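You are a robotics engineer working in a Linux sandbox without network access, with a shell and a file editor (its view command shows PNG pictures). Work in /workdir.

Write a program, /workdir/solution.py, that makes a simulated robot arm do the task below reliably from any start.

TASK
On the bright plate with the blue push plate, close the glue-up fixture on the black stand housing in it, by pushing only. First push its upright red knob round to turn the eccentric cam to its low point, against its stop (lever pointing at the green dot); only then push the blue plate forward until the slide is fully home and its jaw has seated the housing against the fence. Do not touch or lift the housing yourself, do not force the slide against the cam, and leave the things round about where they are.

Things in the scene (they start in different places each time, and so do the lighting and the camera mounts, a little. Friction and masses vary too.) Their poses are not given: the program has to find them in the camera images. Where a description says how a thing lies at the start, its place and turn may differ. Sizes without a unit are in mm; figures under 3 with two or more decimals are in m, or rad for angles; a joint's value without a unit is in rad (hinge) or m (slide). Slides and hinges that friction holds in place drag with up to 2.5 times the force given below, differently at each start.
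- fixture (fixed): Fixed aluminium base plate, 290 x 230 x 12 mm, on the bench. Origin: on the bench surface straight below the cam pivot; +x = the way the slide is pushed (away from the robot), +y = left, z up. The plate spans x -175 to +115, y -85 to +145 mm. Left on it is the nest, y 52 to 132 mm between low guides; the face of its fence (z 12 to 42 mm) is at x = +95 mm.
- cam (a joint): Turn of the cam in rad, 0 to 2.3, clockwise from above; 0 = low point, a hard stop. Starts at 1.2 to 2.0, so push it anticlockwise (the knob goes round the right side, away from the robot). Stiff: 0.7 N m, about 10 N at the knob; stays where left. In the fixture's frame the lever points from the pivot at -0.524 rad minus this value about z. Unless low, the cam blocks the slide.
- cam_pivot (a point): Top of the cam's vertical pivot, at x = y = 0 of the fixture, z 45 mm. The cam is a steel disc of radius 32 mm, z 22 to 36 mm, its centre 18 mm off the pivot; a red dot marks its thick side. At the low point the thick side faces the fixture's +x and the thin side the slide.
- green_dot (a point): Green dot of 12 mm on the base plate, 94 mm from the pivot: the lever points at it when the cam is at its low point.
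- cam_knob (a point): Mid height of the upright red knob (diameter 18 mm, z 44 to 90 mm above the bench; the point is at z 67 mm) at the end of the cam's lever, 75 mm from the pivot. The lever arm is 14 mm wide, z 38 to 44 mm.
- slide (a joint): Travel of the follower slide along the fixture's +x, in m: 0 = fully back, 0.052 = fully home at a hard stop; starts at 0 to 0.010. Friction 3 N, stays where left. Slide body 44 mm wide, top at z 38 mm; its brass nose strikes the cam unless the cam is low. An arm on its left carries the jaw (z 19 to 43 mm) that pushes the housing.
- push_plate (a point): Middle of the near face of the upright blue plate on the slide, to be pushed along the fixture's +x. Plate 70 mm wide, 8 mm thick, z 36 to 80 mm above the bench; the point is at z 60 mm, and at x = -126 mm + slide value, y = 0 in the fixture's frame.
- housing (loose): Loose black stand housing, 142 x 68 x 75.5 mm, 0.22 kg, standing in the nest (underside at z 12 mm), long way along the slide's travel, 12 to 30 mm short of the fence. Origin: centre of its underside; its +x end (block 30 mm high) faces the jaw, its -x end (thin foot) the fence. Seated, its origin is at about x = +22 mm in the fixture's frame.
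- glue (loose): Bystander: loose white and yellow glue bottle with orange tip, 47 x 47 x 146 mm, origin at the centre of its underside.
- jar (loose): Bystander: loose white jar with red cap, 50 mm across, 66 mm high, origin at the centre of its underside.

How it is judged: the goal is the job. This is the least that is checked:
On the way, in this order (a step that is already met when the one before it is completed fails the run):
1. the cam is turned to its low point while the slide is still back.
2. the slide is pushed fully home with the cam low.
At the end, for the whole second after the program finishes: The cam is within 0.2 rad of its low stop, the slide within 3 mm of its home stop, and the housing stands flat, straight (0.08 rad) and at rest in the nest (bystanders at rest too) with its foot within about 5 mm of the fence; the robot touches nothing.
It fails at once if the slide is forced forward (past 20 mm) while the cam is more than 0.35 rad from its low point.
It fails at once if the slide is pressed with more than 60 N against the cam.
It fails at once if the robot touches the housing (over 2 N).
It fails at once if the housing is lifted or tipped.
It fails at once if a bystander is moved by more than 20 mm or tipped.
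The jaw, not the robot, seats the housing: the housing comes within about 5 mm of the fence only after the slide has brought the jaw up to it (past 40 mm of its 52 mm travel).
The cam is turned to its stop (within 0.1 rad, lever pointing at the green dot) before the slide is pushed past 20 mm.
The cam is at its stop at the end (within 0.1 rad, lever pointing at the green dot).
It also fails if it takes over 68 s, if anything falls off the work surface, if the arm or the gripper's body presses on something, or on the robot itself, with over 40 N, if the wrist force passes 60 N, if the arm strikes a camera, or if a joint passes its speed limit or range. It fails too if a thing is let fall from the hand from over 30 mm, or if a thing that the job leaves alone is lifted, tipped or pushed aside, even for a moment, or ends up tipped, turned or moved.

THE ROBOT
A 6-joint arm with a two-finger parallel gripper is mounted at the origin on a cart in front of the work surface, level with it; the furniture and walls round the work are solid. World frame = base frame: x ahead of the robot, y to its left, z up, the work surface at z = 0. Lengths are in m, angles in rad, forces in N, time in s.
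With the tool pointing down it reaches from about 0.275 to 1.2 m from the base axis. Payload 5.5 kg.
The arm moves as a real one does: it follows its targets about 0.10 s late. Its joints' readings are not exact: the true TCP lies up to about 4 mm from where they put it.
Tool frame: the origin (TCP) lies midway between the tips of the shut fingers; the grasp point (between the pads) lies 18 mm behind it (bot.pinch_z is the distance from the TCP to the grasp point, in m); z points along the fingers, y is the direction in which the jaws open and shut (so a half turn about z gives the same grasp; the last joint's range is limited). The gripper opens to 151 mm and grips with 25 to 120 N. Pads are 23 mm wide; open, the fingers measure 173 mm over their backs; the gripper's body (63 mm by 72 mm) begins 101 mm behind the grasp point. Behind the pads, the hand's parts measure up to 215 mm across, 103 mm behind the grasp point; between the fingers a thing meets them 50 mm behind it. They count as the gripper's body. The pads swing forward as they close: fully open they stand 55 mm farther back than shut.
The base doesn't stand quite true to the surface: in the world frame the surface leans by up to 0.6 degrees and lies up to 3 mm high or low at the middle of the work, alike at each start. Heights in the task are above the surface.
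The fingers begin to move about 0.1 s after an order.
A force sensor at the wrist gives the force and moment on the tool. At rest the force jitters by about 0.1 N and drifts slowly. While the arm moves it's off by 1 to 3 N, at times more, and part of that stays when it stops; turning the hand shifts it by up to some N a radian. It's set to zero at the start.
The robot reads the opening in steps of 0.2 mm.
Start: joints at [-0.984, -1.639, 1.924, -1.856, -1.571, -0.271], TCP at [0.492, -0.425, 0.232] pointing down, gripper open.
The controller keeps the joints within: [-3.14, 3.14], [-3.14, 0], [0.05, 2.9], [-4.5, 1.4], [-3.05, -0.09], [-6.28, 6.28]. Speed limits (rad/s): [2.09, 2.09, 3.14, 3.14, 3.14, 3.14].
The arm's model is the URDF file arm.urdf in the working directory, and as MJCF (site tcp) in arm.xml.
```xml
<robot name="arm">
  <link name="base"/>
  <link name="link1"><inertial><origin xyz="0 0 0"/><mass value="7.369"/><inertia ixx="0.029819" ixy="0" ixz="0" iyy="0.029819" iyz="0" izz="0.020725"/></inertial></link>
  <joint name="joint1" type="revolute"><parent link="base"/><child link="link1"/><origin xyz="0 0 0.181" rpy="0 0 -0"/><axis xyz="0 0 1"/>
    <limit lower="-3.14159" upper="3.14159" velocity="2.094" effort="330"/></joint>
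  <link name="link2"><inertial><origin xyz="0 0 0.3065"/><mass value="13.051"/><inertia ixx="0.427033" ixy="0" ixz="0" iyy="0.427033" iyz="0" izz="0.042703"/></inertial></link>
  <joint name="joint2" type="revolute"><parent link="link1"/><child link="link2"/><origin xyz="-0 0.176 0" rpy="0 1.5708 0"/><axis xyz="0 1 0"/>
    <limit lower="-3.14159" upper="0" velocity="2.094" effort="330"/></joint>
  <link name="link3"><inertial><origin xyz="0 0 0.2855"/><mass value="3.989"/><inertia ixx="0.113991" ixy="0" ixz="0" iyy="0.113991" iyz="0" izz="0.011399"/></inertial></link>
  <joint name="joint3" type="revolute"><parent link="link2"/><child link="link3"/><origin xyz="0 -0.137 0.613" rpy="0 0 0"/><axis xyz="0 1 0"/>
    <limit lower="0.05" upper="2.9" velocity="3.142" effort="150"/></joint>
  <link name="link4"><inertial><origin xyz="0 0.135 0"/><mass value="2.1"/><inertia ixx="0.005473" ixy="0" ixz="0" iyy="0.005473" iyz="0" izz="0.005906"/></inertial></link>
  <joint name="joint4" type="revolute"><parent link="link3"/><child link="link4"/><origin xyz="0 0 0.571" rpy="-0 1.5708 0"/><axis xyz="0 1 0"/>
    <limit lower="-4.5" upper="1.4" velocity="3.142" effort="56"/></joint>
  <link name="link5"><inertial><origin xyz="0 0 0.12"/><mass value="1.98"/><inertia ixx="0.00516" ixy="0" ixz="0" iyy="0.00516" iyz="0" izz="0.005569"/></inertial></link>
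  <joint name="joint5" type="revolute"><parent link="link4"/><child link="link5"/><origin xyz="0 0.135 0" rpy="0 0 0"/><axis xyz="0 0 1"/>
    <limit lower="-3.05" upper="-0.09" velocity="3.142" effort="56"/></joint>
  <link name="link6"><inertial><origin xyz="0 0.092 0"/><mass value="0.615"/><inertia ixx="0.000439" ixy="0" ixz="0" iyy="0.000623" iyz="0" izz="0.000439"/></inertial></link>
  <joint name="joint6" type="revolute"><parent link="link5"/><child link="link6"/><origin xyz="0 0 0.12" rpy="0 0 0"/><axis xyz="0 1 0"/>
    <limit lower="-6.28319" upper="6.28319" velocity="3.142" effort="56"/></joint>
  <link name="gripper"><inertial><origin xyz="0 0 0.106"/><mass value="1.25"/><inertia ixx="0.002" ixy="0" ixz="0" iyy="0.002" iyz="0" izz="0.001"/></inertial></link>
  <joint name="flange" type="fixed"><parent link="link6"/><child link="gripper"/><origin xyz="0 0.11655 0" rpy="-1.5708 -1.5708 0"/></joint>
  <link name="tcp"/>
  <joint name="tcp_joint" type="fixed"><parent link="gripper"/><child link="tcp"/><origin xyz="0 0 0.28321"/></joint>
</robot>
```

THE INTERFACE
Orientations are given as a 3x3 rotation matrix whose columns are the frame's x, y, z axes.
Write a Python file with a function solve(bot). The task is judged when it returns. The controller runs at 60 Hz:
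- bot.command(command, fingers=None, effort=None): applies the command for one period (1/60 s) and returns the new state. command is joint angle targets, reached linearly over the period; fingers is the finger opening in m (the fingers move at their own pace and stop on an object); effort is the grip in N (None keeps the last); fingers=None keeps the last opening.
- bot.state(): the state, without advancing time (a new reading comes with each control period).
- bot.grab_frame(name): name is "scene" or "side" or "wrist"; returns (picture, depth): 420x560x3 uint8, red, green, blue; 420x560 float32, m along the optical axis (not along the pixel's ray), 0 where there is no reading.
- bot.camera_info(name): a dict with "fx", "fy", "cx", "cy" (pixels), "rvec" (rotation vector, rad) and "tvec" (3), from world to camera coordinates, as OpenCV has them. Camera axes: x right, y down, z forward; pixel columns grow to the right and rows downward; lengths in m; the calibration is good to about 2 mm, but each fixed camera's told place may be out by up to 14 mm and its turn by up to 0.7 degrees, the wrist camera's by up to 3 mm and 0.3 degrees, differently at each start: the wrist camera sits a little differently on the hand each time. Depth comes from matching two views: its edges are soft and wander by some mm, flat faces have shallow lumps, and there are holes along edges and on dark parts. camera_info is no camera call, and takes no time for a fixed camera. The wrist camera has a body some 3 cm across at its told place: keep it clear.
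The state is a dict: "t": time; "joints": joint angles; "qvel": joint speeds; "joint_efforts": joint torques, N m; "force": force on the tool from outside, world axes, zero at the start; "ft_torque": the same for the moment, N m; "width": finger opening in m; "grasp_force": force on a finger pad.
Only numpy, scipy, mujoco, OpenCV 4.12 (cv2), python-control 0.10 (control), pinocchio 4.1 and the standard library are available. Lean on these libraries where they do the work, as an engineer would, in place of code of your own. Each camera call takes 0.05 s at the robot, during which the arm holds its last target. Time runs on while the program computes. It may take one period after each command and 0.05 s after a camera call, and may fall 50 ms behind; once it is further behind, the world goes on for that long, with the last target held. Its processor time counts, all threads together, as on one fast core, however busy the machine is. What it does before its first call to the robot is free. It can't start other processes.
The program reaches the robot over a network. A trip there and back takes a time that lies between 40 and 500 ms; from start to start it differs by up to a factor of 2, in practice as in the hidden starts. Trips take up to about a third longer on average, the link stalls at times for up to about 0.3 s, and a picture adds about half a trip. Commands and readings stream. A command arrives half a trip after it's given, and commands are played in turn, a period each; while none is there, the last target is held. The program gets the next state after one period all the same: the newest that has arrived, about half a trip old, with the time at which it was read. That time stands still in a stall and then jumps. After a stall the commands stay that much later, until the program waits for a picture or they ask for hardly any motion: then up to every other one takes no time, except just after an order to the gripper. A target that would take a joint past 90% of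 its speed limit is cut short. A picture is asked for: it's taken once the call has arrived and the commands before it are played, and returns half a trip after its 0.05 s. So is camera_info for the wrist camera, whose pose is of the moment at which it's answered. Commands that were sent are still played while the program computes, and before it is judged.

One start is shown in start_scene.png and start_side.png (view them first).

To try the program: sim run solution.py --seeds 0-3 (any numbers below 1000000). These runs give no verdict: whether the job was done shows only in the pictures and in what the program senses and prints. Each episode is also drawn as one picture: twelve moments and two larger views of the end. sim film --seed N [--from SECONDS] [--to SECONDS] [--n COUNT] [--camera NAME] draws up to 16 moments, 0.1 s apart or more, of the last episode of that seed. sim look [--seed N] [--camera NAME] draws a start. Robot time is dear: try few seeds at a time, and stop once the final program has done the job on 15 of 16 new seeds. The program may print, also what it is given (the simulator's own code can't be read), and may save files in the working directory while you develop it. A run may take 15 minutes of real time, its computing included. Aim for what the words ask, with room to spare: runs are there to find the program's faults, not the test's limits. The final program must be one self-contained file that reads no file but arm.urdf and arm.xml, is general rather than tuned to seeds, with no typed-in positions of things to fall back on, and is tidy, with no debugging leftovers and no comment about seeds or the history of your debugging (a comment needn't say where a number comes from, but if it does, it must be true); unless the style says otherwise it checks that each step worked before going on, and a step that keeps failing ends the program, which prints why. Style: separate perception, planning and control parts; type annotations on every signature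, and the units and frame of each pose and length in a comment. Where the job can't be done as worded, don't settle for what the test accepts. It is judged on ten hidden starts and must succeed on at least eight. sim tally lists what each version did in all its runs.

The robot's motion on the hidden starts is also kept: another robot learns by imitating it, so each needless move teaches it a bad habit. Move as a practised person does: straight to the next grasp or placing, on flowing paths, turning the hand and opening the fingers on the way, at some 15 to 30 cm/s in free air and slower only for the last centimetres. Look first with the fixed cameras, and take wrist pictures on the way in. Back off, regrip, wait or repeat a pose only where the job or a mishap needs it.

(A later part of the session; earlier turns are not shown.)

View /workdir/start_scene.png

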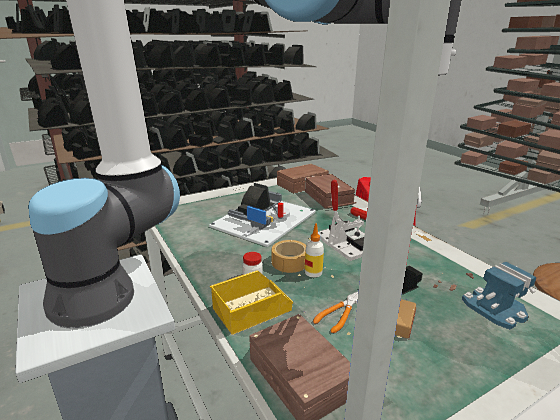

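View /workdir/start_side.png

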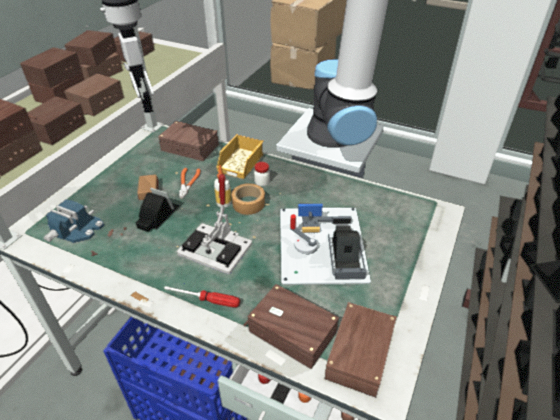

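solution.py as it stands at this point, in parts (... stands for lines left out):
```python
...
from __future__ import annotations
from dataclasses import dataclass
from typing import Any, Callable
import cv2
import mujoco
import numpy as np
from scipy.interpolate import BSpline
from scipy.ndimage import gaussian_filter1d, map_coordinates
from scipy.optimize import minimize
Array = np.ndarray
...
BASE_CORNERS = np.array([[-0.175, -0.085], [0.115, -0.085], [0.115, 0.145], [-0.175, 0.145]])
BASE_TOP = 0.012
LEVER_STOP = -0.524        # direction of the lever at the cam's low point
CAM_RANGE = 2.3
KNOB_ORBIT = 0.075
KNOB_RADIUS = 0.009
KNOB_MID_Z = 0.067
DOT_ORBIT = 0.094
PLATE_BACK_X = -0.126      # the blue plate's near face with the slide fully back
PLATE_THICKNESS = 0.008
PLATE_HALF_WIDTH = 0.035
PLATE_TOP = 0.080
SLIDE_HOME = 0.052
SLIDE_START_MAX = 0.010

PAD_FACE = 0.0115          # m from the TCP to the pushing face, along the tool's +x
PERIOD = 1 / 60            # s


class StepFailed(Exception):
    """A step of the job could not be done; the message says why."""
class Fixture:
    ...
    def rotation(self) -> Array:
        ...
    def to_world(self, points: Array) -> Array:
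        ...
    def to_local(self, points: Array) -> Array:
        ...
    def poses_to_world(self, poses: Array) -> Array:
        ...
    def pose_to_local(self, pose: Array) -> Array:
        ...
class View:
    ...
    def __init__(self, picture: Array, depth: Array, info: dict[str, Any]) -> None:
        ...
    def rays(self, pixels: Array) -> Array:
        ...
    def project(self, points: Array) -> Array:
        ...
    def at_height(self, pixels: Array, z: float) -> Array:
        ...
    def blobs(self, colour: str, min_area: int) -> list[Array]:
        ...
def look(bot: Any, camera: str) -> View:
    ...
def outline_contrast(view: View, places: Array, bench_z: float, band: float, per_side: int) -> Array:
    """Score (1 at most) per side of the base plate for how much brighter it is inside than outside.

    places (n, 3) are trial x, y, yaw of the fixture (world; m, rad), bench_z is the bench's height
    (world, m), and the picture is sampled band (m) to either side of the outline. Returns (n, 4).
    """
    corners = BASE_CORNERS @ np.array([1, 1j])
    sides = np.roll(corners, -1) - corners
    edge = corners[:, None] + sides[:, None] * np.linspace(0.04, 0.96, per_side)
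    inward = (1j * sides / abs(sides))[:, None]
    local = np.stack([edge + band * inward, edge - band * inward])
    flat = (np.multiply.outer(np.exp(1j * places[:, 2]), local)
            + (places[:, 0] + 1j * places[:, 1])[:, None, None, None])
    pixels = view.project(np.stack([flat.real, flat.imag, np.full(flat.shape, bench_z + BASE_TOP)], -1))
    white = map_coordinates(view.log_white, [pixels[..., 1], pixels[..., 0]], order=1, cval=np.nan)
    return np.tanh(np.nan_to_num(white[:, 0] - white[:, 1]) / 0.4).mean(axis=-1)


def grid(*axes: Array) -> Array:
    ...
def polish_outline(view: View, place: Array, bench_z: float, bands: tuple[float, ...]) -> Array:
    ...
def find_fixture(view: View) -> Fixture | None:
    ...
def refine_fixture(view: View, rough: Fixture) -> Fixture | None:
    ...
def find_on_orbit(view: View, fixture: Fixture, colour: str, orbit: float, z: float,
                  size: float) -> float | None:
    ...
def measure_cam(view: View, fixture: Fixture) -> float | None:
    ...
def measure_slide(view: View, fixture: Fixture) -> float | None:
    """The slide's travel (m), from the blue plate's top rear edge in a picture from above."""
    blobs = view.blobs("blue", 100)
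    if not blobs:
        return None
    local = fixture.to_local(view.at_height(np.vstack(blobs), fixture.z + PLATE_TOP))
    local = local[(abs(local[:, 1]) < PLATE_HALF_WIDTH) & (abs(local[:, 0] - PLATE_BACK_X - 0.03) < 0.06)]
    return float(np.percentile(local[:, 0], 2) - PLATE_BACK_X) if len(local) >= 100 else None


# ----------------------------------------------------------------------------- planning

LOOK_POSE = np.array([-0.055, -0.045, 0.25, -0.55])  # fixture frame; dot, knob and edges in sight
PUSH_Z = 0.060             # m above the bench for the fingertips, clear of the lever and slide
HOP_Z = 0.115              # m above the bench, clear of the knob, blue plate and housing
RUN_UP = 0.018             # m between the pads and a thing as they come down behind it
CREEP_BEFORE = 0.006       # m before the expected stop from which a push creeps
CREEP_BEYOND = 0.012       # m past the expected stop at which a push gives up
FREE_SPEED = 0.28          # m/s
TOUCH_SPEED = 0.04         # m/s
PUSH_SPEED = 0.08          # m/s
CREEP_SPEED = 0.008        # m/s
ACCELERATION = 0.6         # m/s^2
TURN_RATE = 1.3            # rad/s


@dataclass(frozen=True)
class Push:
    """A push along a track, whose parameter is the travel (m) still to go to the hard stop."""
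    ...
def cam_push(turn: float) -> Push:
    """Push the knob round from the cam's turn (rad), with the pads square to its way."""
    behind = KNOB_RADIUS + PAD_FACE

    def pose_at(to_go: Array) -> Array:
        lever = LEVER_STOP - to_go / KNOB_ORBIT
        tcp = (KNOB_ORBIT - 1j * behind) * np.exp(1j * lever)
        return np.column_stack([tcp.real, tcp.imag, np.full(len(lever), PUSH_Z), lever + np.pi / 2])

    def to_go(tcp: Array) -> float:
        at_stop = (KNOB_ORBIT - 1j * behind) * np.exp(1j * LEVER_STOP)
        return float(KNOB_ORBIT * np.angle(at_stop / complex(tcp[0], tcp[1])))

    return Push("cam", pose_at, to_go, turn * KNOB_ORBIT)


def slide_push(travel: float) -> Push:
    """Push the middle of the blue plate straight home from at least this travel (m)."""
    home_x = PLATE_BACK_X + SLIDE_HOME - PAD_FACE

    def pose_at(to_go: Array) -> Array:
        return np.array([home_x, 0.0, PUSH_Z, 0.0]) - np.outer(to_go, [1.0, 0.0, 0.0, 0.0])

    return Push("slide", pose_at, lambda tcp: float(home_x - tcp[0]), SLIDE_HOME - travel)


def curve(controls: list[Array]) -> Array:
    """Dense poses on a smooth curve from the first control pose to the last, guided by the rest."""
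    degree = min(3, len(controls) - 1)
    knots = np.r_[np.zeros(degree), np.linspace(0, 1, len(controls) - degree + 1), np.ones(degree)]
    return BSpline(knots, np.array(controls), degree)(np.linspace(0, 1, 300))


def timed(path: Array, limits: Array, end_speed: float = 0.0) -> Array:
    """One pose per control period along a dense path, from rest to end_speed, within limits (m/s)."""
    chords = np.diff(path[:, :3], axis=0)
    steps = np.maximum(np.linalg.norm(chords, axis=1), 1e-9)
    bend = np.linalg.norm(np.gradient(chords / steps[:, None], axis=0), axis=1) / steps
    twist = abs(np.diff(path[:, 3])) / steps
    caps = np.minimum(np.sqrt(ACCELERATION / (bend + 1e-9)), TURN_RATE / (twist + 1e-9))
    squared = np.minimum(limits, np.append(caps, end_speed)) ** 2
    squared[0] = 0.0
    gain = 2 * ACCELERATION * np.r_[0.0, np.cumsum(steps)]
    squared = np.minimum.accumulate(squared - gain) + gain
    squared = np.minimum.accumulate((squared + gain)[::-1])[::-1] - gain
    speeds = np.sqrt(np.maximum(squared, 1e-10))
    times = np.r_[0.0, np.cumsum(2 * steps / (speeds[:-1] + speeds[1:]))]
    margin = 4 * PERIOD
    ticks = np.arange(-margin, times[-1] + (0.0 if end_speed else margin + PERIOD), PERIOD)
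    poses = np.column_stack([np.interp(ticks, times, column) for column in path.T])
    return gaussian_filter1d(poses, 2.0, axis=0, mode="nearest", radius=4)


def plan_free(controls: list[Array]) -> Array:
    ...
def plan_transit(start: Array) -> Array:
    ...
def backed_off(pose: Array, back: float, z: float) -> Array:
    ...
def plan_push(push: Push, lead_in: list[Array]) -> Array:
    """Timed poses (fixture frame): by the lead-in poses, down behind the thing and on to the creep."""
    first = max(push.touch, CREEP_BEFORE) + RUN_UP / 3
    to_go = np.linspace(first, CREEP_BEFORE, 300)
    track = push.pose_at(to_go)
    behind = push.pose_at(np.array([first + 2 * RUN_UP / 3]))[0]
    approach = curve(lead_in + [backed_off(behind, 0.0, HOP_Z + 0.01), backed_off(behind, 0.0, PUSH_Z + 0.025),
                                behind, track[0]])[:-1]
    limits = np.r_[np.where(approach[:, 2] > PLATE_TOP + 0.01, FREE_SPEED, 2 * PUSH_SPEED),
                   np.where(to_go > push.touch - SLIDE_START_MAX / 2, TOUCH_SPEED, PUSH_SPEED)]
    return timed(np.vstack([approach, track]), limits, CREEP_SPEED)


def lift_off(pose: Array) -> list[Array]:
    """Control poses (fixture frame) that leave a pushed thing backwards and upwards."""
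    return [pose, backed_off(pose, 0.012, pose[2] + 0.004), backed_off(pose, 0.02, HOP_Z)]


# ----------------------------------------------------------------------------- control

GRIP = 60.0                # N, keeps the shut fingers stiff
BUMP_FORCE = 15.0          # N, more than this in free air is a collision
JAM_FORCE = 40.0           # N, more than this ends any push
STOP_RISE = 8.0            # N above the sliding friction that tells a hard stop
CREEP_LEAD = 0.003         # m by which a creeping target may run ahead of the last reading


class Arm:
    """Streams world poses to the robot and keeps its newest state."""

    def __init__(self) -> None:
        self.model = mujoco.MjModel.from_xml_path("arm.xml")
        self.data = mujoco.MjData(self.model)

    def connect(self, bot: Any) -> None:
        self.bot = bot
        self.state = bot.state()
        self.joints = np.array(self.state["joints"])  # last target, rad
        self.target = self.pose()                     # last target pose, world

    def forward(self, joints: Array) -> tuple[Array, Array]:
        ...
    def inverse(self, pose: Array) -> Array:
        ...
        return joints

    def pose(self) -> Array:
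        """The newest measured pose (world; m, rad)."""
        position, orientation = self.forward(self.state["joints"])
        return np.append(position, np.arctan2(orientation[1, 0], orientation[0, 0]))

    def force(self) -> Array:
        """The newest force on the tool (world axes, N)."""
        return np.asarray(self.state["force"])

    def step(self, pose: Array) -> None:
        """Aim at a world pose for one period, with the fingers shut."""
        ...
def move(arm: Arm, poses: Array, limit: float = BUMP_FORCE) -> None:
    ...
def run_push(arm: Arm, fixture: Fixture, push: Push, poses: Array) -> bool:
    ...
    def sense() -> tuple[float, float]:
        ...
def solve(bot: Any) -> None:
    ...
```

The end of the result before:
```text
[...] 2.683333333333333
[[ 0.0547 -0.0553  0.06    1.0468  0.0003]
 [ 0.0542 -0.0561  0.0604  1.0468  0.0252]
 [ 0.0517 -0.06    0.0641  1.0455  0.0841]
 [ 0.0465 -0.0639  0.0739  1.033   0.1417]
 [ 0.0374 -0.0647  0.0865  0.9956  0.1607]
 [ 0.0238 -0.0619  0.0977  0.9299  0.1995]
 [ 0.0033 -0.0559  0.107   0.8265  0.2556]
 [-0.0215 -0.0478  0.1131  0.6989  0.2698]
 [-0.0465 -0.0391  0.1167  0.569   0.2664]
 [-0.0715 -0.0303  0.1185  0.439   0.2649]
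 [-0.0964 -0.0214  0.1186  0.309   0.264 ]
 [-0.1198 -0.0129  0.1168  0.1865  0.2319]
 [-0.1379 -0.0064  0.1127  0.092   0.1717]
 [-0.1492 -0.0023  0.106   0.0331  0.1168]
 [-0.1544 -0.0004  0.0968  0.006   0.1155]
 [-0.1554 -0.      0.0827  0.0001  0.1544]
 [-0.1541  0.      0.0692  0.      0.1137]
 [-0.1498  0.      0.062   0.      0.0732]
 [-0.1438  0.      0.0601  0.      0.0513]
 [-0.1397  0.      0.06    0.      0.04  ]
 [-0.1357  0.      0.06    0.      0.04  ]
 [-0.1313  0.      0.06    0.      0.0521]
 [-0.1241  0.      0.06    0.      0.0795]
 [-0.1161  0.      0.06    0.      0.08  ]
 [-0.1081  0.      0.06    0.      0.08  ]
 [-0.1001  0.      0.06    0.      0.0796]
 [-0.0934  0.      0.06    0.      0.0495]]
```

```bash
cd /workdir; python - <<'E'
s=open('solution.py').read()
s=s.replace("LOOK_POSE = np.array([-0.055, -0.045, 0.25, -0.55])","LOOK_POSE = np.array([-0.055, -0.035, 0.24, -0.95])")
s=s.replace("""    edge = corners[:, None] + sides[:, None] * np.linspace(0.04, 0.96, per_side)
""","""    ends = [0.96, 0.55, 0.96, 0.96]  # the far side only up to the fence, which hides the rest
    edge = corners[:, None] + sides[:, None] * np.linspace(0.04, ends, per_side, axis=1)
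""")
open('solution.py','w').write(s)
E
cat > mk.sh <<'E'
cat solution.py > dev.py
cat >> dev.py <<'F'

import pickle, time
_solve = solve
class Spy:
    def __init__(s,b): s.b=b; s.log=[]; s.pics=[]; s.pinch_z=b.pinch_z
    def state(s): return s.b.state()
    def command(s,q,fingers=None,effort=None):
        st=s.b.command(q,fingers,effort); s.log.append((np.array(q),st)); return st
    def grab_frame(s,n):
        r=s.b.grab_frame(n); s.pics.append([n,r,None,len(s.log)]); return r
    def camera_info(s,n):
        r=s.b.camera_info(n); s.pics[-1][2]=r; return r
def solve(bot):
    s=Spy(bot)
    try: _solve(s)
    finally:
        n=f"data/r{time.time():.3f}.pkl"; print(n); pickle.dump((s.log,s.pics),open(n,'wb'))
F
E
sh mk.sh; sim run dev.py --seeds 4-5
```

```text
seed 4: ran (12.66 s, 0.05 s of it while the program computed)
  peaks (forces smoothed over 0.04 s; joint_speed as a share of its limit): {'wrist_N': 47.4, 'joint_speed': 0.42}
  printed:
    Fixture(x=np.float64(0.577420230643396), y=np.float64(0.11806118419478032), z=0.005437482658750381, yaw=np.float64(0.14856557757017913)) Fixture(x=np.float64(0.5760110434196908), y=np.float64(0.12469934836190992), z=0.0012225372910247105, yaw=np.float64(0.128030402879721)) 1.9194503772840097
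    cam stop 0.03133712543922491 0.006274308370070018 0.0 11.800904608867087
    cam 0.16826265041867322
    slide stop 0.003377470149360434 0.001452916790006262 3.2068841294498016 13.650227485865942
    slide 0.051015299485892424
    slide 0.05000629974559223
    data/r1799214745.728.pkl
seed 5: ran (14.0 s, 0.05 s of it while the program computed)
  peaks (forces smoothed over 0.04 s; joint_speed as a share of its limit): {'wrist_N': 38.76, 'joint_speed': 0.46}
  printed:
    Fixture(x=np.float64(0.5303235902548049), y=np.float64(0.2910227853279508), z=0.004304351183329713, yaw=np.float64(0.21803360375017172)) Fixture(x=np.float64(0.5325767410526654), y=np.float64(0.29455986502550935), z=0.003223264633562522, yaw=np.float64(0.20359396935071794)) 1.2493646734215955
    cam stop -0.001555818323089306 -0.004505809998479045 13.414759032876514 22.466590774303608
    cam 0.01593330095751383
    slide stop 0.0030242434231742693 0.0009013754385263839 6.522494557402453 15.695618928434689
    slide 0.05296978781956707
    slide 0.0523701942417301
    data/r1799214746.746.pkl
seed 4 drawn, picture: /workdir/pics/film_12_4.png
seed 5 drawn, picture: /workdir/pics/film_12_5.png
2 run
```

```bash
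cd /workdir; cat > pl.py <<'E'
from solution import *
import pickle,sys
a=Arm();rows=[];ims=[]
for f in sys.argv[1:]:
    log,pics=pickle.load(open(f,'rb'))
    r=find_fixture(View(*pics[0][1],pics[0][2]));F=refine_fixture(View(*pics[1][1],pics[1][2]),r)
    ims.append(np.hstack([p[1][0] for p in pics[1:]]))
    print(f,[p[3] for p in pics])
    for k,push in((2,cam_push(1)),(3,slide_push(0))):
        n=pics[k][3]
        for i in list(range(n-150,n-50,10))+list(range(n-50,n+24,2)):
            q,s=log[i];p,R=a.forward(s['joints']);f_=-R.T@s['force']
            print(i-n,'%.3f aim %.2f meas %.2f'%(s['t'],1e3*push.to_go(F.to_local(a.forward(q)[0])),1e3*push.to_go(F.to_local(p))),f_.round(1),round(s['width'],4))
cv2.imwrite('a.png',np.vstack(ims)[...,::-1])
E
python pl.py data/r*.pkl
```

View /workdir/a.png

```text
data/r1799214745.728.pkl [0, 146, 347, 551, 598]
-150 3.733 aim 161.52 meas 154.52 [-0.2  1.   0.7] 0.0
-140 3.900 aim 161.32 meas 161.14 [ 1.  -0.4 -2. ] -0.0
-130 3.967 aim 154.49 meas 161.81 [-0.2 -0.2 -1.2] 0.0
-120 4.233 aim 146.53 meas 160.29 [-0.3  0.4 -0.1] 0.0
-110 4.400 aim 140.06 meas 155.80 [ 0.5  0.1 -0.5] 0.0
-100 4.567 aim 129.27 meas 147.71 [ 0.6  0.6 -0.4] -0.0
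-90 4.733 aim 116.40 meas 141.87 [13.3 -0.5 12.2] 0.0
-80 4.900 aim 103.54 meas 132.11 [13.5 -0.  11.7] 0.0
-70 5.067 aim 90.68 meas 119.39 [14.2  2.4 10.7] -0.0
-60 5.233 aim 77.82 meas 106.56 [12.7  4.   9.9] -0.0
-50 5.400 aim 64.96 meas 93.93 [13.1  5.6  8.4] -0.0
-48 5.433 aim 62.39 meas 91.41 [13.6  5.9  7.6] -0.0
-46 5.467 aim 59.81 meas 88.86 [13.3  5.5  7.7] -0.0
-44 5.492 aim 57.24 meas 86.96 [12.4  5.7  7.2] -0.0
-42 5.525 aim 54.67 meas 84.42 [12.8  5.9  6.2] -0.0
-40 5.558 aim 52.10 meas 81.90 [12.4  6.7  6.5] -0.0
-38 5.592 aim 49.52 meas 79.36 [12.1  7.1  7.1] -0.0
-36 5.633 aim 46.95 meas 76.19 [12.3  6.3  6.3] -0.0
-34 5.658 aim 44.38 meas 74.27 [12.7  7.   5.7] -0.0
-32 5.700 aim 41.81 meas 71.08 [12.3  6.6  6.9] -0.0
-30 5.733 aim 39.24 meas 68.54 [12.2  5.5  5.6] -0.0
-28 5.758 aim 36.66 meas 66.61 [12.4  6.   5.7] -0.0
-26 5.800 aim 34.09 meas 63.40 [12.3  7.   6. ] -0.0
-24 5.833 aim 31.52 meas 60.86 [12.9  5.5  4.5] -0.0
-22 5.858 aim 28.95 meas 58.95 [12.9  7.   4.7] -0.0
-20 5.900 aim 26.37 meas 55.74 [13.1  6.2  4. ] -0.0
-18 5.925 aim 23.80 meas 53.82 [13.2  5.9  3.1] -0.0
-16 5.958 aim 21.23 meas 51.27 [12.8  6.4  3.1] -0.0
-14 6.000 aim 18.66 meas 48.04 [12.9  6.1  2.7] -0.0
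-12 6.033 aim 16.08 meas 45.51 [12.4  5.9  2.4] -0.0
-10 6.058 aim 13.53 meas 43.56 [12.   6.5  2.1] -0.0
-8 6.100 aim 11.10 meas 40.35 [12.3  7.1  2.4] -0.0
-6 6.133 aim 9.00 meas 37.77 [12.2  6.8  1.4] -0.0
-4 6.158 aim 7.45 meas 35.84 [12.6  6.4  0.9] -0.0
-2 6.200 aim 6.53 meas 32.62 [11.7  7.   1.9] -0.0
0 6.658 aim 6.27 meas 7.82 [11.8  9.6  2. ] -0.0
2 6.692 aim 6.30 meas 7.78 [11.7  9.2  1.8] -0.0
4 6.733 aim 6.43 meas 7.75 [11.6  9.2  1.6] -0.0
6 6.767 aim 6.83 meas 7.75 [11.8  9.2  1.8] -0.0
8 6.800 aim 7.65 meas 7.77 [11.6  9.2  1.8] -0.0
10 6.833 aim 8.91 meas 7.80 [11.3  9.1  1.1] -0.0
12 6.867 aim 10.53 meas 7.89 [ 9.8  7.9 -0.2] -0.0
14 6.892 aim 12.38 meas 7.95 [ 6.1  6.  -2.8] 0.0
16 6.933 aim 14.39 meas 8.19 [ 0.1  1.4 -2.4] 0.0
18 6.967 aim 16.56 meas 8.61 [-1.2 -1.5 -0.6] 0.0
20 7.000 aim 18.91 meas 9.54 [-1.  -1.3 -0.7] 0.0
22 7.033 aim 21.46 meas 10.99 [-0.8 -0.9 -1.1] 0.0
-150 7.567 aim -11.01 meas -57.01 [-0.4 -1.1  1.2] 0.0
-140 7.733 aim 30.78 meas -13.65 [-0.3 -0.9  0.8] 0.0
-130 7.900 aim 58.84 meas 28.02 [-0.8  1.1  0.6] 0.0
-120 8.067 aim 69.23 meas 56.79 [ 1.  -0.3 -0. ] 0.0
-110 8.233 aim 69.09 meas 68.26 [-0.3  0.   1.3] -0.0
-100 8.400 aim 61.30 meas 69.00 [ 0.7  0.3 -1.3] 0.0
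-90 8.567 aim 53.60 meas 62.19 [ 0.  -0.1 -1.2] 0.0
-80 8.733 aim 46.76 meas 54.08 [-0.4 -0.1 -0.3] 0.0
-70 8.900 aim 34.81 meas 47.23 [3.2 0.3 3.6] 0.0
-60 9.067 aim 21.48 meas 35.80 [3.4 0.7 3.5] 0.0
-50 9.233 aim 8.88 meas 22.50 [3.  0.8 3.7] -0.0
-48 9.258 aim 7.36 meas 20.51 [3.2 1.  3.8] -0.0
-46 9.300 aim 6.52 meas 17.24 [3.7 1.3 3.8] -0.0
-44 9.325 aim 6.52 meas 15.28 [3.5 1.5 4.2] -0.0
-42 9.367 aim 6.52 meas 12.22 [3.  1.8 3.7] -0.0
-40 9.392 aim 6.52 meas 10.64 [2.6 1.9 3.4] -0.0
-38 9.433 aim 6.39 meas 8.59 [2.4 2.5 2.6] -0.0
-36 9.467 aim 6.12 meas 7.63 [2.3 1.8 3.3] -0.0
-34 9.500 aim 5.85 meas 7.14 [2.9 1.3 3.4] -0.0
-32 9.533 aim 5.59 meas 6.92 [3.1 1.3 3.8] -0.0
-30 9.567 aim 5.32 meas 6.78 [3.7 0.9 3.9] -0.0
-28 9.592 aim 5.05 meas 6.66 [3.9 1.  3.9] -0.0
-26 9.633 aim 4.79 meas 6.39 [3.3 1.3 3.8] -0.0
-24 9.667 aim 4.52 meas 6.16 [3.2 1.1 3.8] -0.0
-22 9.700 aim 4.25 meas 5.90 [3.4 1.1 3.6] -0.0
-20 9.733 aim 3.99 meas 5.65 [3.5 1.  3.5] -0.0
-18 9.767 aim 3.72 meas 5.39 [3.5 1.2 3.4] -0.0
-16 9.800 aim 3.45 meas 5.12 [3.3 0.9 3.5] -0.0
-14 9.833 aim 3.19 meas 4.85 [3.2 1.  3.3] -0.0
-12 9.867 aim 2.92 meas 4.58 [3.3 0.9 3.7] -0.0
-10 9.900 aim 2.65 meas 4.33 [3.9 1.  3.4] -0.0
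-8 9.933 aim 2.39 meas 4.04 [3.4 1.2 3.6] -0.0
-6 9.967 aim 2.12 meas 3.77 [3.3 0.8 3.6] -0.0
-4 10.000 aim 1.85 meas 3.54 [3.6 1.1 3.7] -0.0
-2 10.033 aim 1.59 meas 3.40 [11.   1.4 10.8] -0.0
0 10.317 aim 1.45 meas 3.12 [33.1  2.  33.7] 0.0
2 10.350 aim 1.47 meas 3.12 [32.8  1.9 33.6] 0.0
4 10.375 aim 1.59 meas 3.09 [33.   1.9 33.8] 0.0
6 10.417 aim 2.00 meas 3.09 [33.1  2.1 33.5] 0.0
8 10.450 aim 2.88 meas 3.12 [33.   1.8 33.4] 0.0
10 10.483 aim 4.19 meas 3.11 [32.   1.7 32.5] 0.0
12 10.508 aim 5.80 meas 3.14 [29.8  1.8 29.7] 0.0
14 10.550 aim 7.57 meas 3.29 [18.3  1.  15.5] 0.0
16 10.583 aim 9.39 meas 3.56 [ 1.7  0.6 -3.5] -0.0
18 10.617 aim 11.19 meas 3.91 [-1.2  0.1 -0.7] -0.0
20 10.642 aim 12.95 meas 4.52 [-1.1 -0.3 -0.9] -0.0
22 10.683 aim 14.63 meas 6.25 [-0.4 -0.1 -0.8] 0.0
data/r1799214746.746.pkl [0, 182, 437, 648, 695]
-150 5.192 aim 72.57 meas 90.16 [14.1  1.3 11.8] 0.0
-140 5.358 aim 59.71 meas 79.49 [13.9  3.6 10.6] 0.0
-130 5.525 aim 46.85 meas 66.71 [13.6  5.7 11.3] 0.0
-120 5.692 aim 33.99 meas 53.84 [13.7  8.7 12.5] 0.0
-110 5.858 aim 21.13 meas 40.98 [13.4 11.2 14.3] 0.0
-100 6.025 aim 8.92 meas 28.25 [13.7 11.1 10.9] 0.0
-90 6.192 aim 6.24 meas 15.47 [13.7 11.5 10.5] 0.0
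-80 6.358 aim 5.84 meas 7.98 [12.  11.9  9.7] 0.0
-70 6.525 aim 4.51 meas 7.06 [12.4 11.8  9.2] 0.0
-60 6.692 aim 3.17 meas 5.78 [12.6 11.8  9.5] 0.0
-50 6.858 aim 1.84 meas 4.44 [12.5 12.1  8.9] 0.0
-48 6.892 aim 1.57 meas 4.18 [12.5 12.2  9. ] 0.0
-46 6.925 aim 1.31 meas 3.91 [12.6 12.1  8.8] 0.0
-44 6.958 aim 1.04 meas 3.64 [12.4 12.   9. ] 0.0
-42 6.992 aim 0.77 meas 3.37 [12.3 12.1  8.8] 0.0
-40 7.025 aim 0.51 meas 3.11 [12.6 11.9  8.8] 0.0
-38 7.058 aim 0.24 meas 2.84 [12.6 12.3  9.1] 0.0
-36 7.092 aim -0.03 meas 2.57 [12.8 12.3  9.2] 0.0
-34 7.125 aim -0.29 meas 2.32 [13.  12.2  9.3] 0.0
-32 7.158 aim -0.56 meas 2.05 [12.9 12.4  9.1] 0.0
-30 7.192 aim -0.83 meas 1.76 [12.7 12.2  9.3] 0.0
-28 7.225 aim -1.09 meas 1.52 [12.8 12.1  9. ] 0.0
-26 7.258 aim -1.36 meas 1.22 [13.1 12.1  9. ] 0.0
-24 7.292 aim -1.63 meas 0.98 [12.9 12.1  9. ] 0.0
-22 7.325 aim -1.89 meas 0.71 [12.8 12.2  9.3] 0.0
-20 7.358 aim -2.16 meas 0.43 [12.5 12.3  9. ] 0.0
-18 7.392 aim -2.43 meas 0.16 [13.  11.8  8.5] 0.0
-16 7.425 aim -2.69 meas -0.10 [12.9 12.2  9. ] 0.0
-14 7.458 aim -2.96 meas -0.37 [12.8 12.1  8.9] 0.0
-12 7.492 aim -3.23 meas -0.61 [12.2 11.8  8.9] 0.0
-10 7.525 aim -3.49 meas -0.89 [12.7 12.4  9.1] 0.0
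-8 7.558 aim -3.76 meas -1.16 [14.1 12.3  9.4] 0.0
-6 7.592 aim -4.03 meas -1.29 [17.2 12.9 10.8] 0.0
-4 7.625 aim -4.29 meas -1.39 [19.3 13.7 11.9] 0.0
-2 7.658 aim -4.45 meas -1.51 [21.4 14.3 13.4] 0.0
0 7.925 aim -4.51 meas -1.96 [30.3 17.  18.2] 0.0
2 7.958 aim -4.48 meas -1.96 [30.2 17.4 18.1] 0.0
4 7.992 aim -4.35 meas -1.97 [30.1 17.1 18.2] 0.0
6 8.025 aim -3.95 meas -1.96 [29.8 16.8 18.3] 0.0
8 8.058 aim -3.13 meas -1.95 [29.7 17.2 18.2] 0.0
10 8.092 aim -1.87 meas -1.91 [29.5 16.7 17.8] 0.0
12 8.125 aim -0.25 meas -1.83 [28.1 16.2 16.2] 0.0
14 8.158 aim 1.59 meas -1.70 [23.7 15.1 12.6] 0.0
16 8.192 aim 3.57 meas -1.39 [15.2 12.1  3.9] 0.0
18 8.225 aim 5.69 meas -0.94 [ 3.6  4.  -5.7] 0.0
20 8.258 aim 7.96 meas -0.45 [-1.2 -0.6 -1. ] 0.0
22 8.292 aim 10.40 meas 0.52 [-0.4 -1.2 -0.9] 0.0
-150 8.942 aim 4.10 meas -36.49 [-0.5 -0.2  1.3] 0.0
-140 9.108 aim 41.78 meas 3.66 [0.1 0.7 1. ] 0.0
-130 9.275 aim 64.02 meas 40.79 [ 1.3 -0.3  0.6] -0.0
-120 9.442 aim 69.91 meas 63.09 [1.3 0.5 0.6] -0.0
-110 9.608 aim 67.33 meas 69.29 [ 0.2 -0.4  1.5] 0.0
-100 9.775 aim 58.10 meas 67.27 [ 0.6 -0.8 -1.1] -0.0
-90 9.942 aim 51.30 meas 58.62 [-0.  -0.3 -0.7] 0.0
-80 10.108 aim 43.36 meas 51.38 [-0.4 -0.2 -0. ] -0.0
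-70 10.275 aim 30.22 meas 43.42 [ 5.3 -0.4  3.6] 0.0
-60 10.442 aim 16.89 meas 30.78 [6.5 1.7 5.1] 0.0
-50 10.608 aim 6.66 meas 17.50 [6.6 2.3 4.9] 0.0
-48 10.642 aim 6.37 meas 14.89 [6.2 2.8 4.8] 0.0
-46 10.675 aim 6.37 meas 12.48 [5.8 2.7 4.8] 0.0
-44 10.708 aim 6.37 meas 10.40 [5.5 3.  4.6] 0.0
-42 10.742 aim 6.37 meas 8.79 [4.9 2.9 4.1] 0.0
-40 10.775 aim 6.10 meas 7.78 [5.1 2.5 4.1] 0.0
-38 10.808 aim 5.83 meas 7.23 [5.3 2.5 4.3] 0.0
-36 10.842 aim 5.57 meas 6.99 [5.9 2.2 4.7] 0.0
-34 10.875 aim 5.30 meas 6.88 [6.3 2.2 4.7] 0.0
-32 10.908 aim 5.03 meas 6.72 [6.7 2.  4.8] 0.0
-30 10.942 aim 4.77 meas 6.54 [6.3 1.7 4.6] 0.0
-28 10.975 aim 4.50 meas 6.29 [6.  2.3 4.6] 0.0
-26 11.008 aim 4.23 meas 6.05 [6.1 1.9 4.4] 0.0
-24 11.042 aim 3.97 meas 5.79 [6.1 2.2 4.9] 0.0
-22 11.075 aim 3.70 meas 5.55 [5.9 2.2 4.6] 0.0
-20 11.108 aim 3.43 meas 5.29 [6.  2.2 4.4] 0.0
-18 11.142 aim 3.17 meas 5.02 [5.9 2.2 4.3] 0.0
-16 11.175 aim 2.90 meas 4.74 [6.1 2.2 4.2] 0.0
-14 11.208 aim 2.63 meas 4.49 [5.9 1.9 4.2] 0.0
-12 11.242 aim 2.37 meas 4.21 [5.7 2.1 4.1] 0.0
-10 11.275 aim 2.10 meas 3.95 [5.5 2.1 4.3] 0.0
-8 11.308 aim 1.83 meas 3.66 [5.9 2.2 4.2] 0.0
-6 11.342 aim 1.57 meas 3.42 [5.9 2.  4.2] 0.0
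-4 11.375 aim 1.30 meas 3.13 [6.2 2.3 4.8] 0.0
-2 11.408 aim 1.03 meas 3.05 [13.3  2.1 12.1] 0.0
0 11.675 aim 0.90 meas 2.82 [28.9  0.7 25.8] 0.0
2 11.708 aim 0.92 meas 2.79 [28.9  0.8 25.5] 0.0
4 11.742 aim 1.03 meas 2.79 [28.7  0.8 25.4] 0.0
6 11.775 aim 1.45 meas 2.79 [28.7  0.8 25.4] 0.0
8 11.808 aim 2.32 meas 2.80 [28.8  0.6 25.1] 0.0
10 11.842 aim 3.63 meas 2.81 [27.7  0.9 24.5] 0.0
12 11.875 aim 5.25 meas 2.85 [24.3  0.7 20.3] 0.0
14 11.908 aim 7.02 meas 2.97 [14.8  1.3  8.1] 0.0
16 11.942 aim 8.84 meas 3.23 [ 2.   0.7 -3.4] 0.0
18 11.975 aim 10.64 meas 3.54 [-1.2 -0.1 -0.3] 0.0
20 12.008 aim 12.40 meas 4.36 [-1.  -0.1 -0.9] 0.0
22 12.042 aim 14.08 meas 5.74 [-0.4 -0.1 -1.5] 0.0
```

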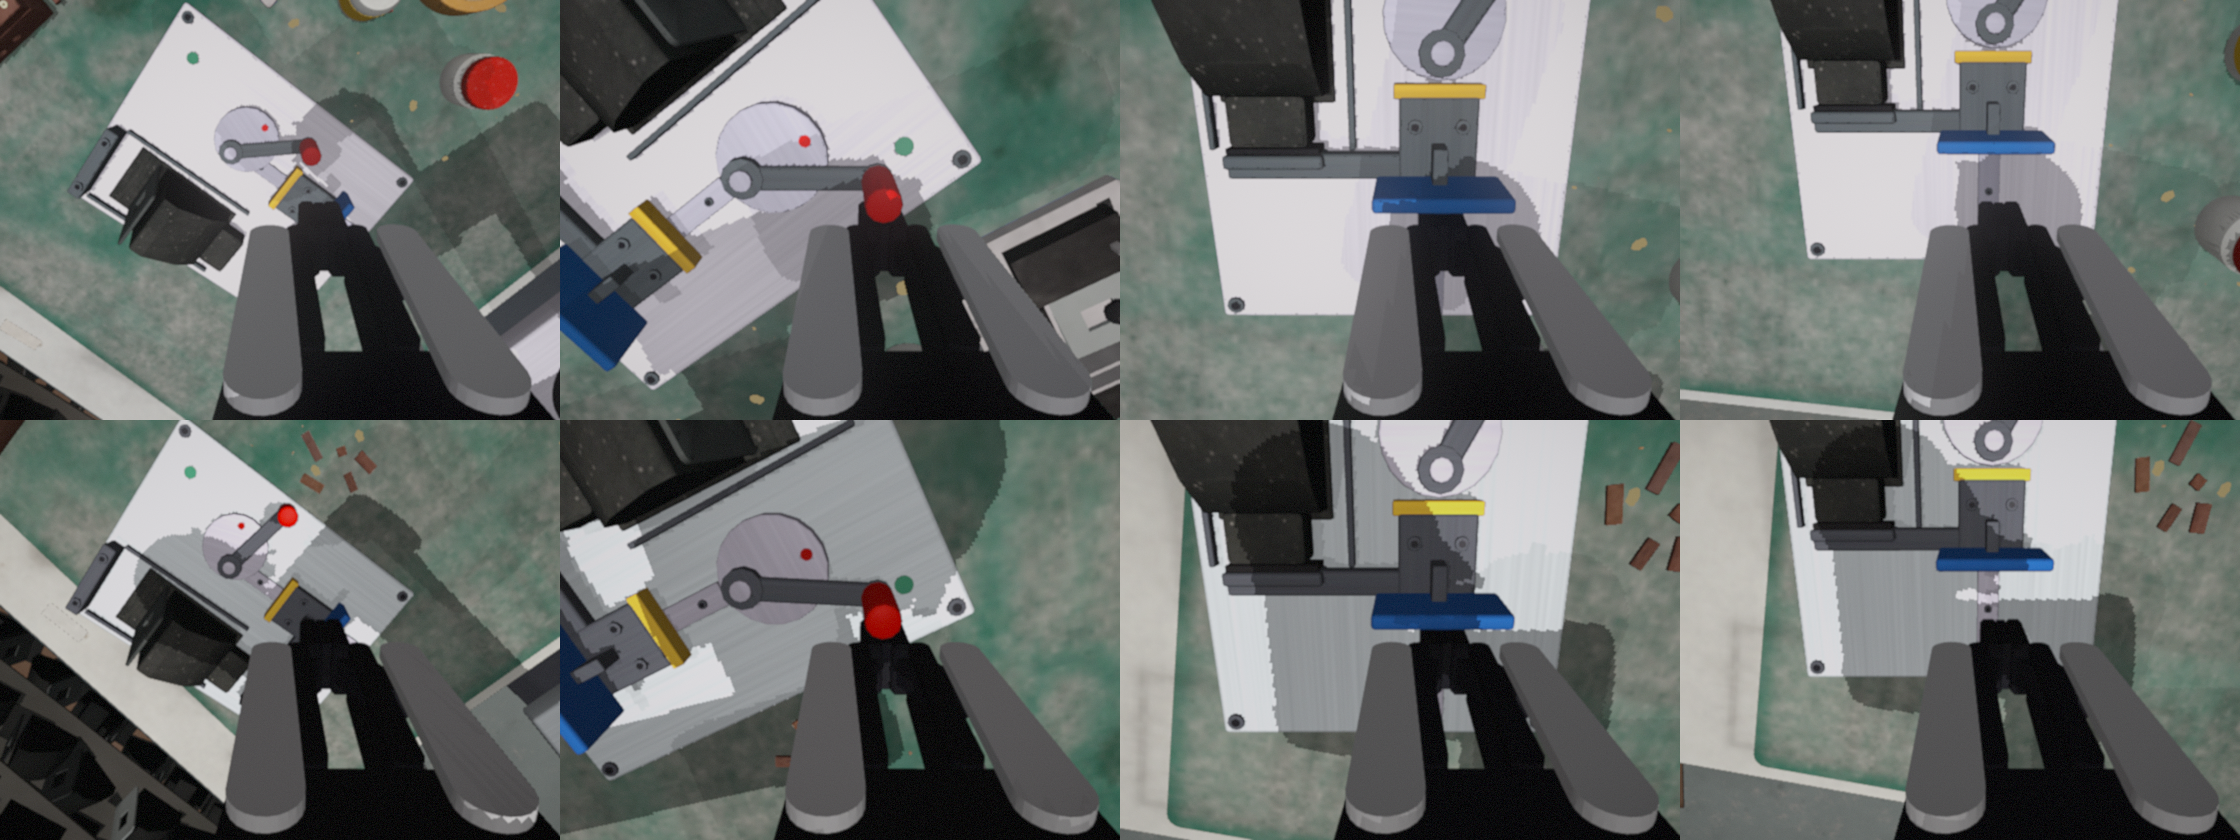

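```bash
cd /workdir; python - <<'E'
s=open('solution.py').read()
def rep(a,b):
    global s
    assert s.count(a)==1,a
    s=s.replace(a,b)
rep('''    """The slide's travel (m), from the blue plate's top rear edge in a picture from above."""
    blobs = view.blobs("blue", 100)
    if not blobs:
        return None
''','''    """The slide's travel (m), from the blue plate's top rear edge in a picture from above it."""
    blobs = view.blobs("blue", 100)
    if not blobs:
        return None
    x, y, yaw = polish_outline(view, np.array([fixture.x, fixture.y, fixture.yaw]), fixture.z, (0.003, 0.001))
    fixture = Fixture(x, y, fixture.z, yaw)  # as this picture has it, so that camera errors cancel
''')
rep("CREEP_BEFORE = 0.006 ","CREEP_BEFORE = 0.008 ")
rep("CREEP_SPEED = 0.008        # m/s\n","")
rep('''def timed(path: Array, limits: Array, end_speed: float = 0.0) -> Array:
    """One pose per control period along a dense path, from rest to end_speed, within limits (m/s)."""''','''def timed(path: Array, limits: Array) -> Array:
    """One pose per control period along a dense path, from rest to rest, within speed limits (m/s)."""''')
rep("np.append(caps, end_speed)","np.append(caps, 0.0)")
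rep("times[-1] + (0.0 if end_speed else margin + PERIOD), PERIOD","times[-1] + margin + PERIOD, PERIOD")
rep(", limits, CREEP_SPEED)",", limits)")
rep("    name: str\n","")
rep('Push("cam", pose_at','Push(pose_at');rep('Push("slide", pose_at','Push(pose_at')
rep('''def slide_push(travel: float) -> Push:
    """Push the middle of the blue plate straight home from at least this travel (m)."""''','''def slide_push() -> Push:
    """Push the middle of the blue plate straight home, from anywhere on the slide's travel."""''')
rep("SLIDE_HOME - travel)","SLIDE_HOME)")
rep("SLIDE_START_MAX = 0.010\n","")
rep("push.touch - SLIDE_START_MAX / 2","push.touch - TOUCH_ZONE")
rep("CREEP_BEFORE = ","TOUCH_ZONE = 0.008         # m past the first possible touch for which a push stays slow\nCREEP_BEFORE = ")
i=s.index("GRIP = 60.0");j=s.index("class Arm:")
s=s[:i]+'''GRIP = 60.0                # N, keeps the shut fingers stiff
BUMP_FORCE = 15.0          # N, more than this in free air is a collision
JAM_FORCE = 45.0           # N, more than this ends any push
STOP_RISE = 5.0            # N above the sliding friction that tells a hard stop
CREEP_SPEED = 0.006        # m/s
CREEP_LEAD = 0.001         # m by which a creeping target may gain on the readings
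SIDE_GIVE = 7e-5           # m/s per N with which the hand yields to force across a push
MOST_GIVE = 0.004          # m


'''+s[j:]
rep('''    def __init__(self) -> None:
        self.model = mujoco.MjModel.from_xml_path("arm.xml")
        self.data = mujoco.MjData(self.model)

    def connect(self, bot: Any) -> None:
''','''    def __init__(self, bot: Any) -> None:
        self.model = mujoco.MjModel.from_xml_path("arm.xml")
        self.data = mujoco.MjData(self.model)
''')
rep('''    def force(self)''','''    def speed(self) -> float:
        """The newest measured speed of the TCP (m/s)."""
        joints = np.asarray(self.state["joints"])
        ahead = self.forward(joints + np.asarray(self.state["qvel"]) * PERIOD)[0]
        return float(np.linalg.norm(ahead - self.forward(joints)[0]) / PERIOD)

    def force(self)''')
s=s[:s.index("def move(")]+'''def move(arm: Arm, poses: Array) -> None:
    """Play timed world poses through free air; a bump ends the job."""
    allowed = np.linalg.norm(arm.force()) + BUMP_FORCE
    for pose in poses:
        arm.step(pose)
        if np.linalg.norm(arm.force()) > allowed:
            arm.step(arm.pose())
            raise StepFailed("the hand met something in its way")


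class Pusher:
    """Carries out one push under force watch, yielding across it so the pads do not scrub."""

    def __init__(self, arm: Arm, fixture: Fixture, push: Push, least_drag: float) -> None:
        self.arm, self.fixture, self.push = arm, fixture, push
        self.least_drag = least_drag   # N, a drag known not to be the stop
        self.drags = [0.0]             # N, readings from before the creep
        self.give = np.zeros(2)        # m, left of and above the planned track
        self.drag = 0.0                # N, newest force against the push
        self.to_go = np.inf            # m, newest measured travel to go

    def stop_drag(self) -> float:
        """The force against the push (N) that means the stop is reached."""
        return max(float(np.median(self.drags[-10:])), self.least_drag) + STOP_RISE

    def step(self, pose: Array) -> bool:
        """Aim at a pose (fixture frame) for one period. False once the push is blocked."""
        shift = np.array([-self.give[0] * np.sin(pose[3]), self.give[0] * np.cos(pose[3]), self.give[1], 0.0])
        self.arm.step(self.fixture.poses_to_world((pose + shift)[None])[0])
        measured, force = self.arm.pose(), self.arm.force()
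        tcp = self.fixture.to_local(measured[:3])
        if tcp[2] > PUSH_Z + 2 * MOST_GIVE:
            return bool(force[2] < JAM_FORCE / 2 and np.linalg.norm(force) < JAM_FORCE)
        cos, sin = np.cos(measured[3]), np.sin(measured[3])
        self.to_go, self.drag = self.push.to_go(tcp), float(-force @ (cos, sin, 0.0))
        if self.drag > 2.0:
            across = np.array([force @ (-sin, cos, 0.0), force[2]])
            self.give = np.clip(self.give + SIDE_GIVE * PERIOD * across, -MOST_GIVE, MOST_GIVE)
        if self.to_go > CREEP_BEFORE + 0.003:
            self.drags.append(self.drag)
        elif len(self.drags) > 1 and self.drag > self.stop_drag():
            return False
        return bool(np.linalg.norm(force) < JAM_FORCE)

    def lead(self) -> float:
        """How far the target is ahead of the newest reading along the push (m)."""
        return self.to_go - self.push.to_go(self.fixture.to_local(self.arm.target[:3]))

    def drive(self, poses: Array) -> bool:
        """Play timed poses (fixture frame), then creep on. True if something blocked the push."""
        if not all(self.step(pose) for pose in poses):
            return True
        for _ in range(round(2.0 / PERIOD)):  # the readings catch up with the commands
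            if self.lead() < 0.004 and self.arm.speed() < 2 * CREEP_SPEED:
                break
            if not self.step(poses[-1]):
                return True
        # The arm is a stiff spring, so bounding the lead bounds the force whatever the link's delay.
        aim, sag = CREEP_BEFORE, self.lead()
        while aim > -CREEP_BEYOND:
            sag = min(sag, self.lead())
            aim -= CREEP_SPEED * PERIOD * (1.0 if self.lead() < sag + CREEP_LEAD else 0.15)
            if not self.step(self.push.pose_at(np.array([aim]))[0]):
                return True
        return False

    def run(self, lead_in: list[Array]) -> bool:
        """Come in by the lead-in poses (fixture frame), push and unload. True if the stop was felt."""
        blocked = self.drive(plan_push(self.push, lead_in))
        self.arm.step(self.arm.pose())
        print("   dbg", blocked, round(self.to_go*1e3,1), round(self.stop_drag()-5,1), (self.give*1e3).round(1))
        return blocked and self.to_go < CREEP_BEFORE + 0.003


# ----------------------------------------------------------------------------- the job

TRIES = 3
CAM_TOLERANCE = 0.05       # rad from the stop
SLIDE_TOLERANCE = 0.0025   # m from home


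def here(arm: Arm, fixture: Fixture) -> Array:
    """The arm's last target pose in the fixture frame."""
    return fixture.pose_to_local(arm.target)


def locate(arm: Arm) -> Fixture:
    """Find the fixture roughly with the fixed cameras."""
    for camera in ("side", "scene") * TRIES:
        fixture = find_fixture(look(arm.bot, camera))
        if fixture is not None:
            return fixture
    raise StepFailed("neither fixed camera shows the fixture")


def survey(arm: Arm, rough: Fixture) -> tuple[Fixture, float]:
    """From the look pose, measure the fixture's frame and the cam's turn (rad)."""
    for attempt in range(TRIES):
        if attempt:
            wider = LOOK_POSE + attempt * np.array([-0.015, 0.0, 0.03, 0.0])
            move(arm, rough.poses_to_world(plan_free([here(arm, rough), wider])))
        view = look(arm.bot, "wrist")
        fixture = refine_fixture(view, rough)
        turn = measure_cam(view, fixture) if fixture is not None else None
        if turn is not None:
            return fixture, turn
    raise StepFailed("the wrist camera cannot make out the base plate and the knob")


def turn_cam(arm: Arm, rough: Fixture) -> Fixture:
    """Turn the cam to its stop, starting at the look pose. Returns the exact fixture frame."""
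    fixture, least_drag = rough, 0.0
    for attempt in range(TRIES):
        if attempt:
            move(arm, fixture.poses_to_world(plan_free(lift_off(here(arm, fixture)) + [LOOK_POSE])))
        fixture, turn = survey(arm, fixture)
        if turn < CAM_TOLERANCE / 2:
            return fixture
        print("   dbg", turn, np.round([fixture.x,fixture.y,fixture.z,fixture.yaw],3), np.round([fixture.x-rough.x,fixture.y-rough.y,fixture.yaw-rough.yaw],3))
        pusher = Pusher(arm, fixture, cam_push(turn), least_drag)
        felt = pusher.run([here(arm, fixture)])
        left = measure_cam(look(arm.bot, "wrist"), fixture)
        print(f"cam: stop {'felt' if felt else 'not felt'},",
              "knob not seen" if left is None else f"seen {left:.3f} rad from its low point")
        if felt and left is not None and left < CAM_TOLERANCE:
            return fixture
        least_drag = pusher.stop_drag()
    move(arm, fixture.poses_to_world(plan_free(lift_off(here(arm, fixture)))))
    raise StepFailed("the cam does not reach its stop, so the slide is left alone")


def push_slide(arm: Arm, fixture: Fixture) -> None:
    """Hop from the knob to behind the blue plate, push the slide home and come clear."""
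    lead_in, least_drag = lift_off(here(arm, fixture)), 0.0
    for _ in range(TRIES):
        pusher = Pusher(arm, fixture, slide_push(), least_drag)
        felt = pusher.run(lead_in)
        move(arm, fixture.poses_to_world(plan_free(lift_off(here(arm, fixture)))))
        travel = measure_slide(look(arm.bot, "wrist"), fixture)
        print(f"slide: stop {'felt' if felt else 'not felt'},",
              "blue plate not seen" if travel is None else f"seen at {travel * 1000:.1f} mm")
        if felt and travel is not None and travel > SLIDE_HOME - SLIDE_TOLERANCE:
            return
        lead_in, least_drag = [here(arm, fixture)], pusher.stop_drag()
    raise StepFailed("the slide is not confirmed at its home stop")


def solve(bot: Any) -> None:
    """Close the fixture; prints the outcome."""
    arm = Arm(bot)
    try:
        rough = locate(arm)
        move(arm, rough.poses_to_world(plan_transit(here(arm, rough))))
        push_slide(arm, turn_cam(arm, rough))
        print("done: the fixture is closed")
    except StepFailed as reason:
        print(f"stopped: {reason}")
'''
open('solution.py','w').write(s)
E
rm data/r*; sh mk.sh; sim run dev.py --seeds 0-5
```

```text
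seed 0: ran (14.17 s, 0.1 s of it while the program computed)
  peaks (forces smoothed over 0.04 s; joint_speed as a share of its limit): {'wrist_N': 21.21, 'joint_speed': 0.43}
  printed:
       dbg 1.648290914474896 [0.571 0.125 0.005 0.099] [ 0.003 -0.003 -0.021]
       dbg True 2.3 13.1 [1.1 0.8]
    cam: stop felt, seen 0.040 rad from its low point
       dbg True 2.4 4.5 [0.2 0.3]
    slide: stop felt, seen at 51.2 mm
    done: the fixture is closed
    data/r1799214958.939.pkl
seed 1: ran (14.01 s, 0.05 s of it while the program computed)
  peaks (forces smoothed over 0.04 s; joint_speed as a share of its limit): {'wrist_N': 21.8, 'joint_speed': 0.39}
  printed:
       dbg 1.6680853110089373 [0.566 0.23  0.004 0.474] [-0.004  0.004 -0.007]
       dbg True 3.6 11.4 [1.2 0.5]
    cam: stop felt, seen 0.040 rad from its low point
       dbg True 4.1 6.6 [0.2 0.6]
    slide: stop felt, seen at 51.4 mm
    done: the fixture is closed
    data/r1799214958.789.pkl
seed 2: ran (14.86 s, 0.1 s of it while the program computed)
  peaks (forces smoothed over 0.04 s; joint_speed as a share of its limit): {'wrist_N': 24.48, 'joint_speed': 0.43}
  printed:
       dbg 1.4369364823009407 [0.579 0.15  0.004 0.126] [-0.018 -0.009 -0.006]
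       dbg True 0.1 13.0 [0.2 0.7]
    cam: stop felt, seen 0.035 rad from its low point
       dbg True 0.7 4.3 [0.3 0.4]
    slide: stop felt, seen at 50.7 mm
    done: the fixture is closed
    data/r1799214961.162.pkl
seed 3: ran (14.47 s, 0.05 s of it while the program computed)
  peaks (forces smoothed over 0.04 s; joint_speed as a share of its limit): {'wrist_N': 24.74, 'joint_speed': 0.38}
  printed:
       dbg 1.8042136705628948 [0.57  0.117 0.005 0.324] [-0.006 -0.005 -0.   ]
       dbg True 0.9 12.9 [1.3 0.2]
    cam: stop felt, seen 0.026 rad from its low point
       dbg True 3.5 6.3 [0.3 0.4]
    slide: stop felt, seen at 51.0 mm
    done: the fixture is closed
    data/r1799214959.390.pkl
seed 4: ran (14.97 s, 0.1 s of it while the program computed)
  peaks (forces smoothed over 0.04 s; joint_speed as a share of its limit): {'wrist_N': 24.6, 'joint_speed': 0.42}
  printed:
       dbg 1.9194503772840097 [0.576 0.125 0.001 0.128] [-0.001  0.007 -0.021]
       dbg True 1.2 12.0 [1.2 0.5]
    cam: stop felt, seen 0.030 rad from its low point
       dbg True 3.4 3.5 [0.1 0.3]
    slide: stop felt, seen at 51.1 mm
    done: the fixture is closed
    data/r1799214979.110.pkl
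seed 5: ran (15.09 s, 0.05 s of it while the program computed)
  peaks (forces smoothed over 0.04 s; joint_speed as a share of its limit): {'wrist_N': 24.4, 'joint_speed': 0.46}
  printed:
       dbg 1.2493646734215955 [0.533 0.295 0.003 0.204] [ 0.002  0.004 -0.014]
       dbg True -1.3 12.6 [1.4 1. ]
    cam: stop felt, seen 0.018 rad from its low point
       dbg True 3.1 6.2 [0.2 0.5]
    slide: stop felt, seen at 51.3 mm
    done: the fixture is closed
    data/r1799214979.944.pkl
seed 0 drawn, picture: /workdir/pics/film_18_0.png
seed 1 drawn, picture: /workdir/pics/film_18_1.png
seed 2 drawn, picture: /workdir/pics/film_18_2.png
seed 3 drawn, picture: /workdir/pics/film_18_3.png
seed 4 drawn, picture: /workdir/pics/film_18_4.png
seed 5 drawn, picture: /workdir/pics/film_18_5.png
6 run
```

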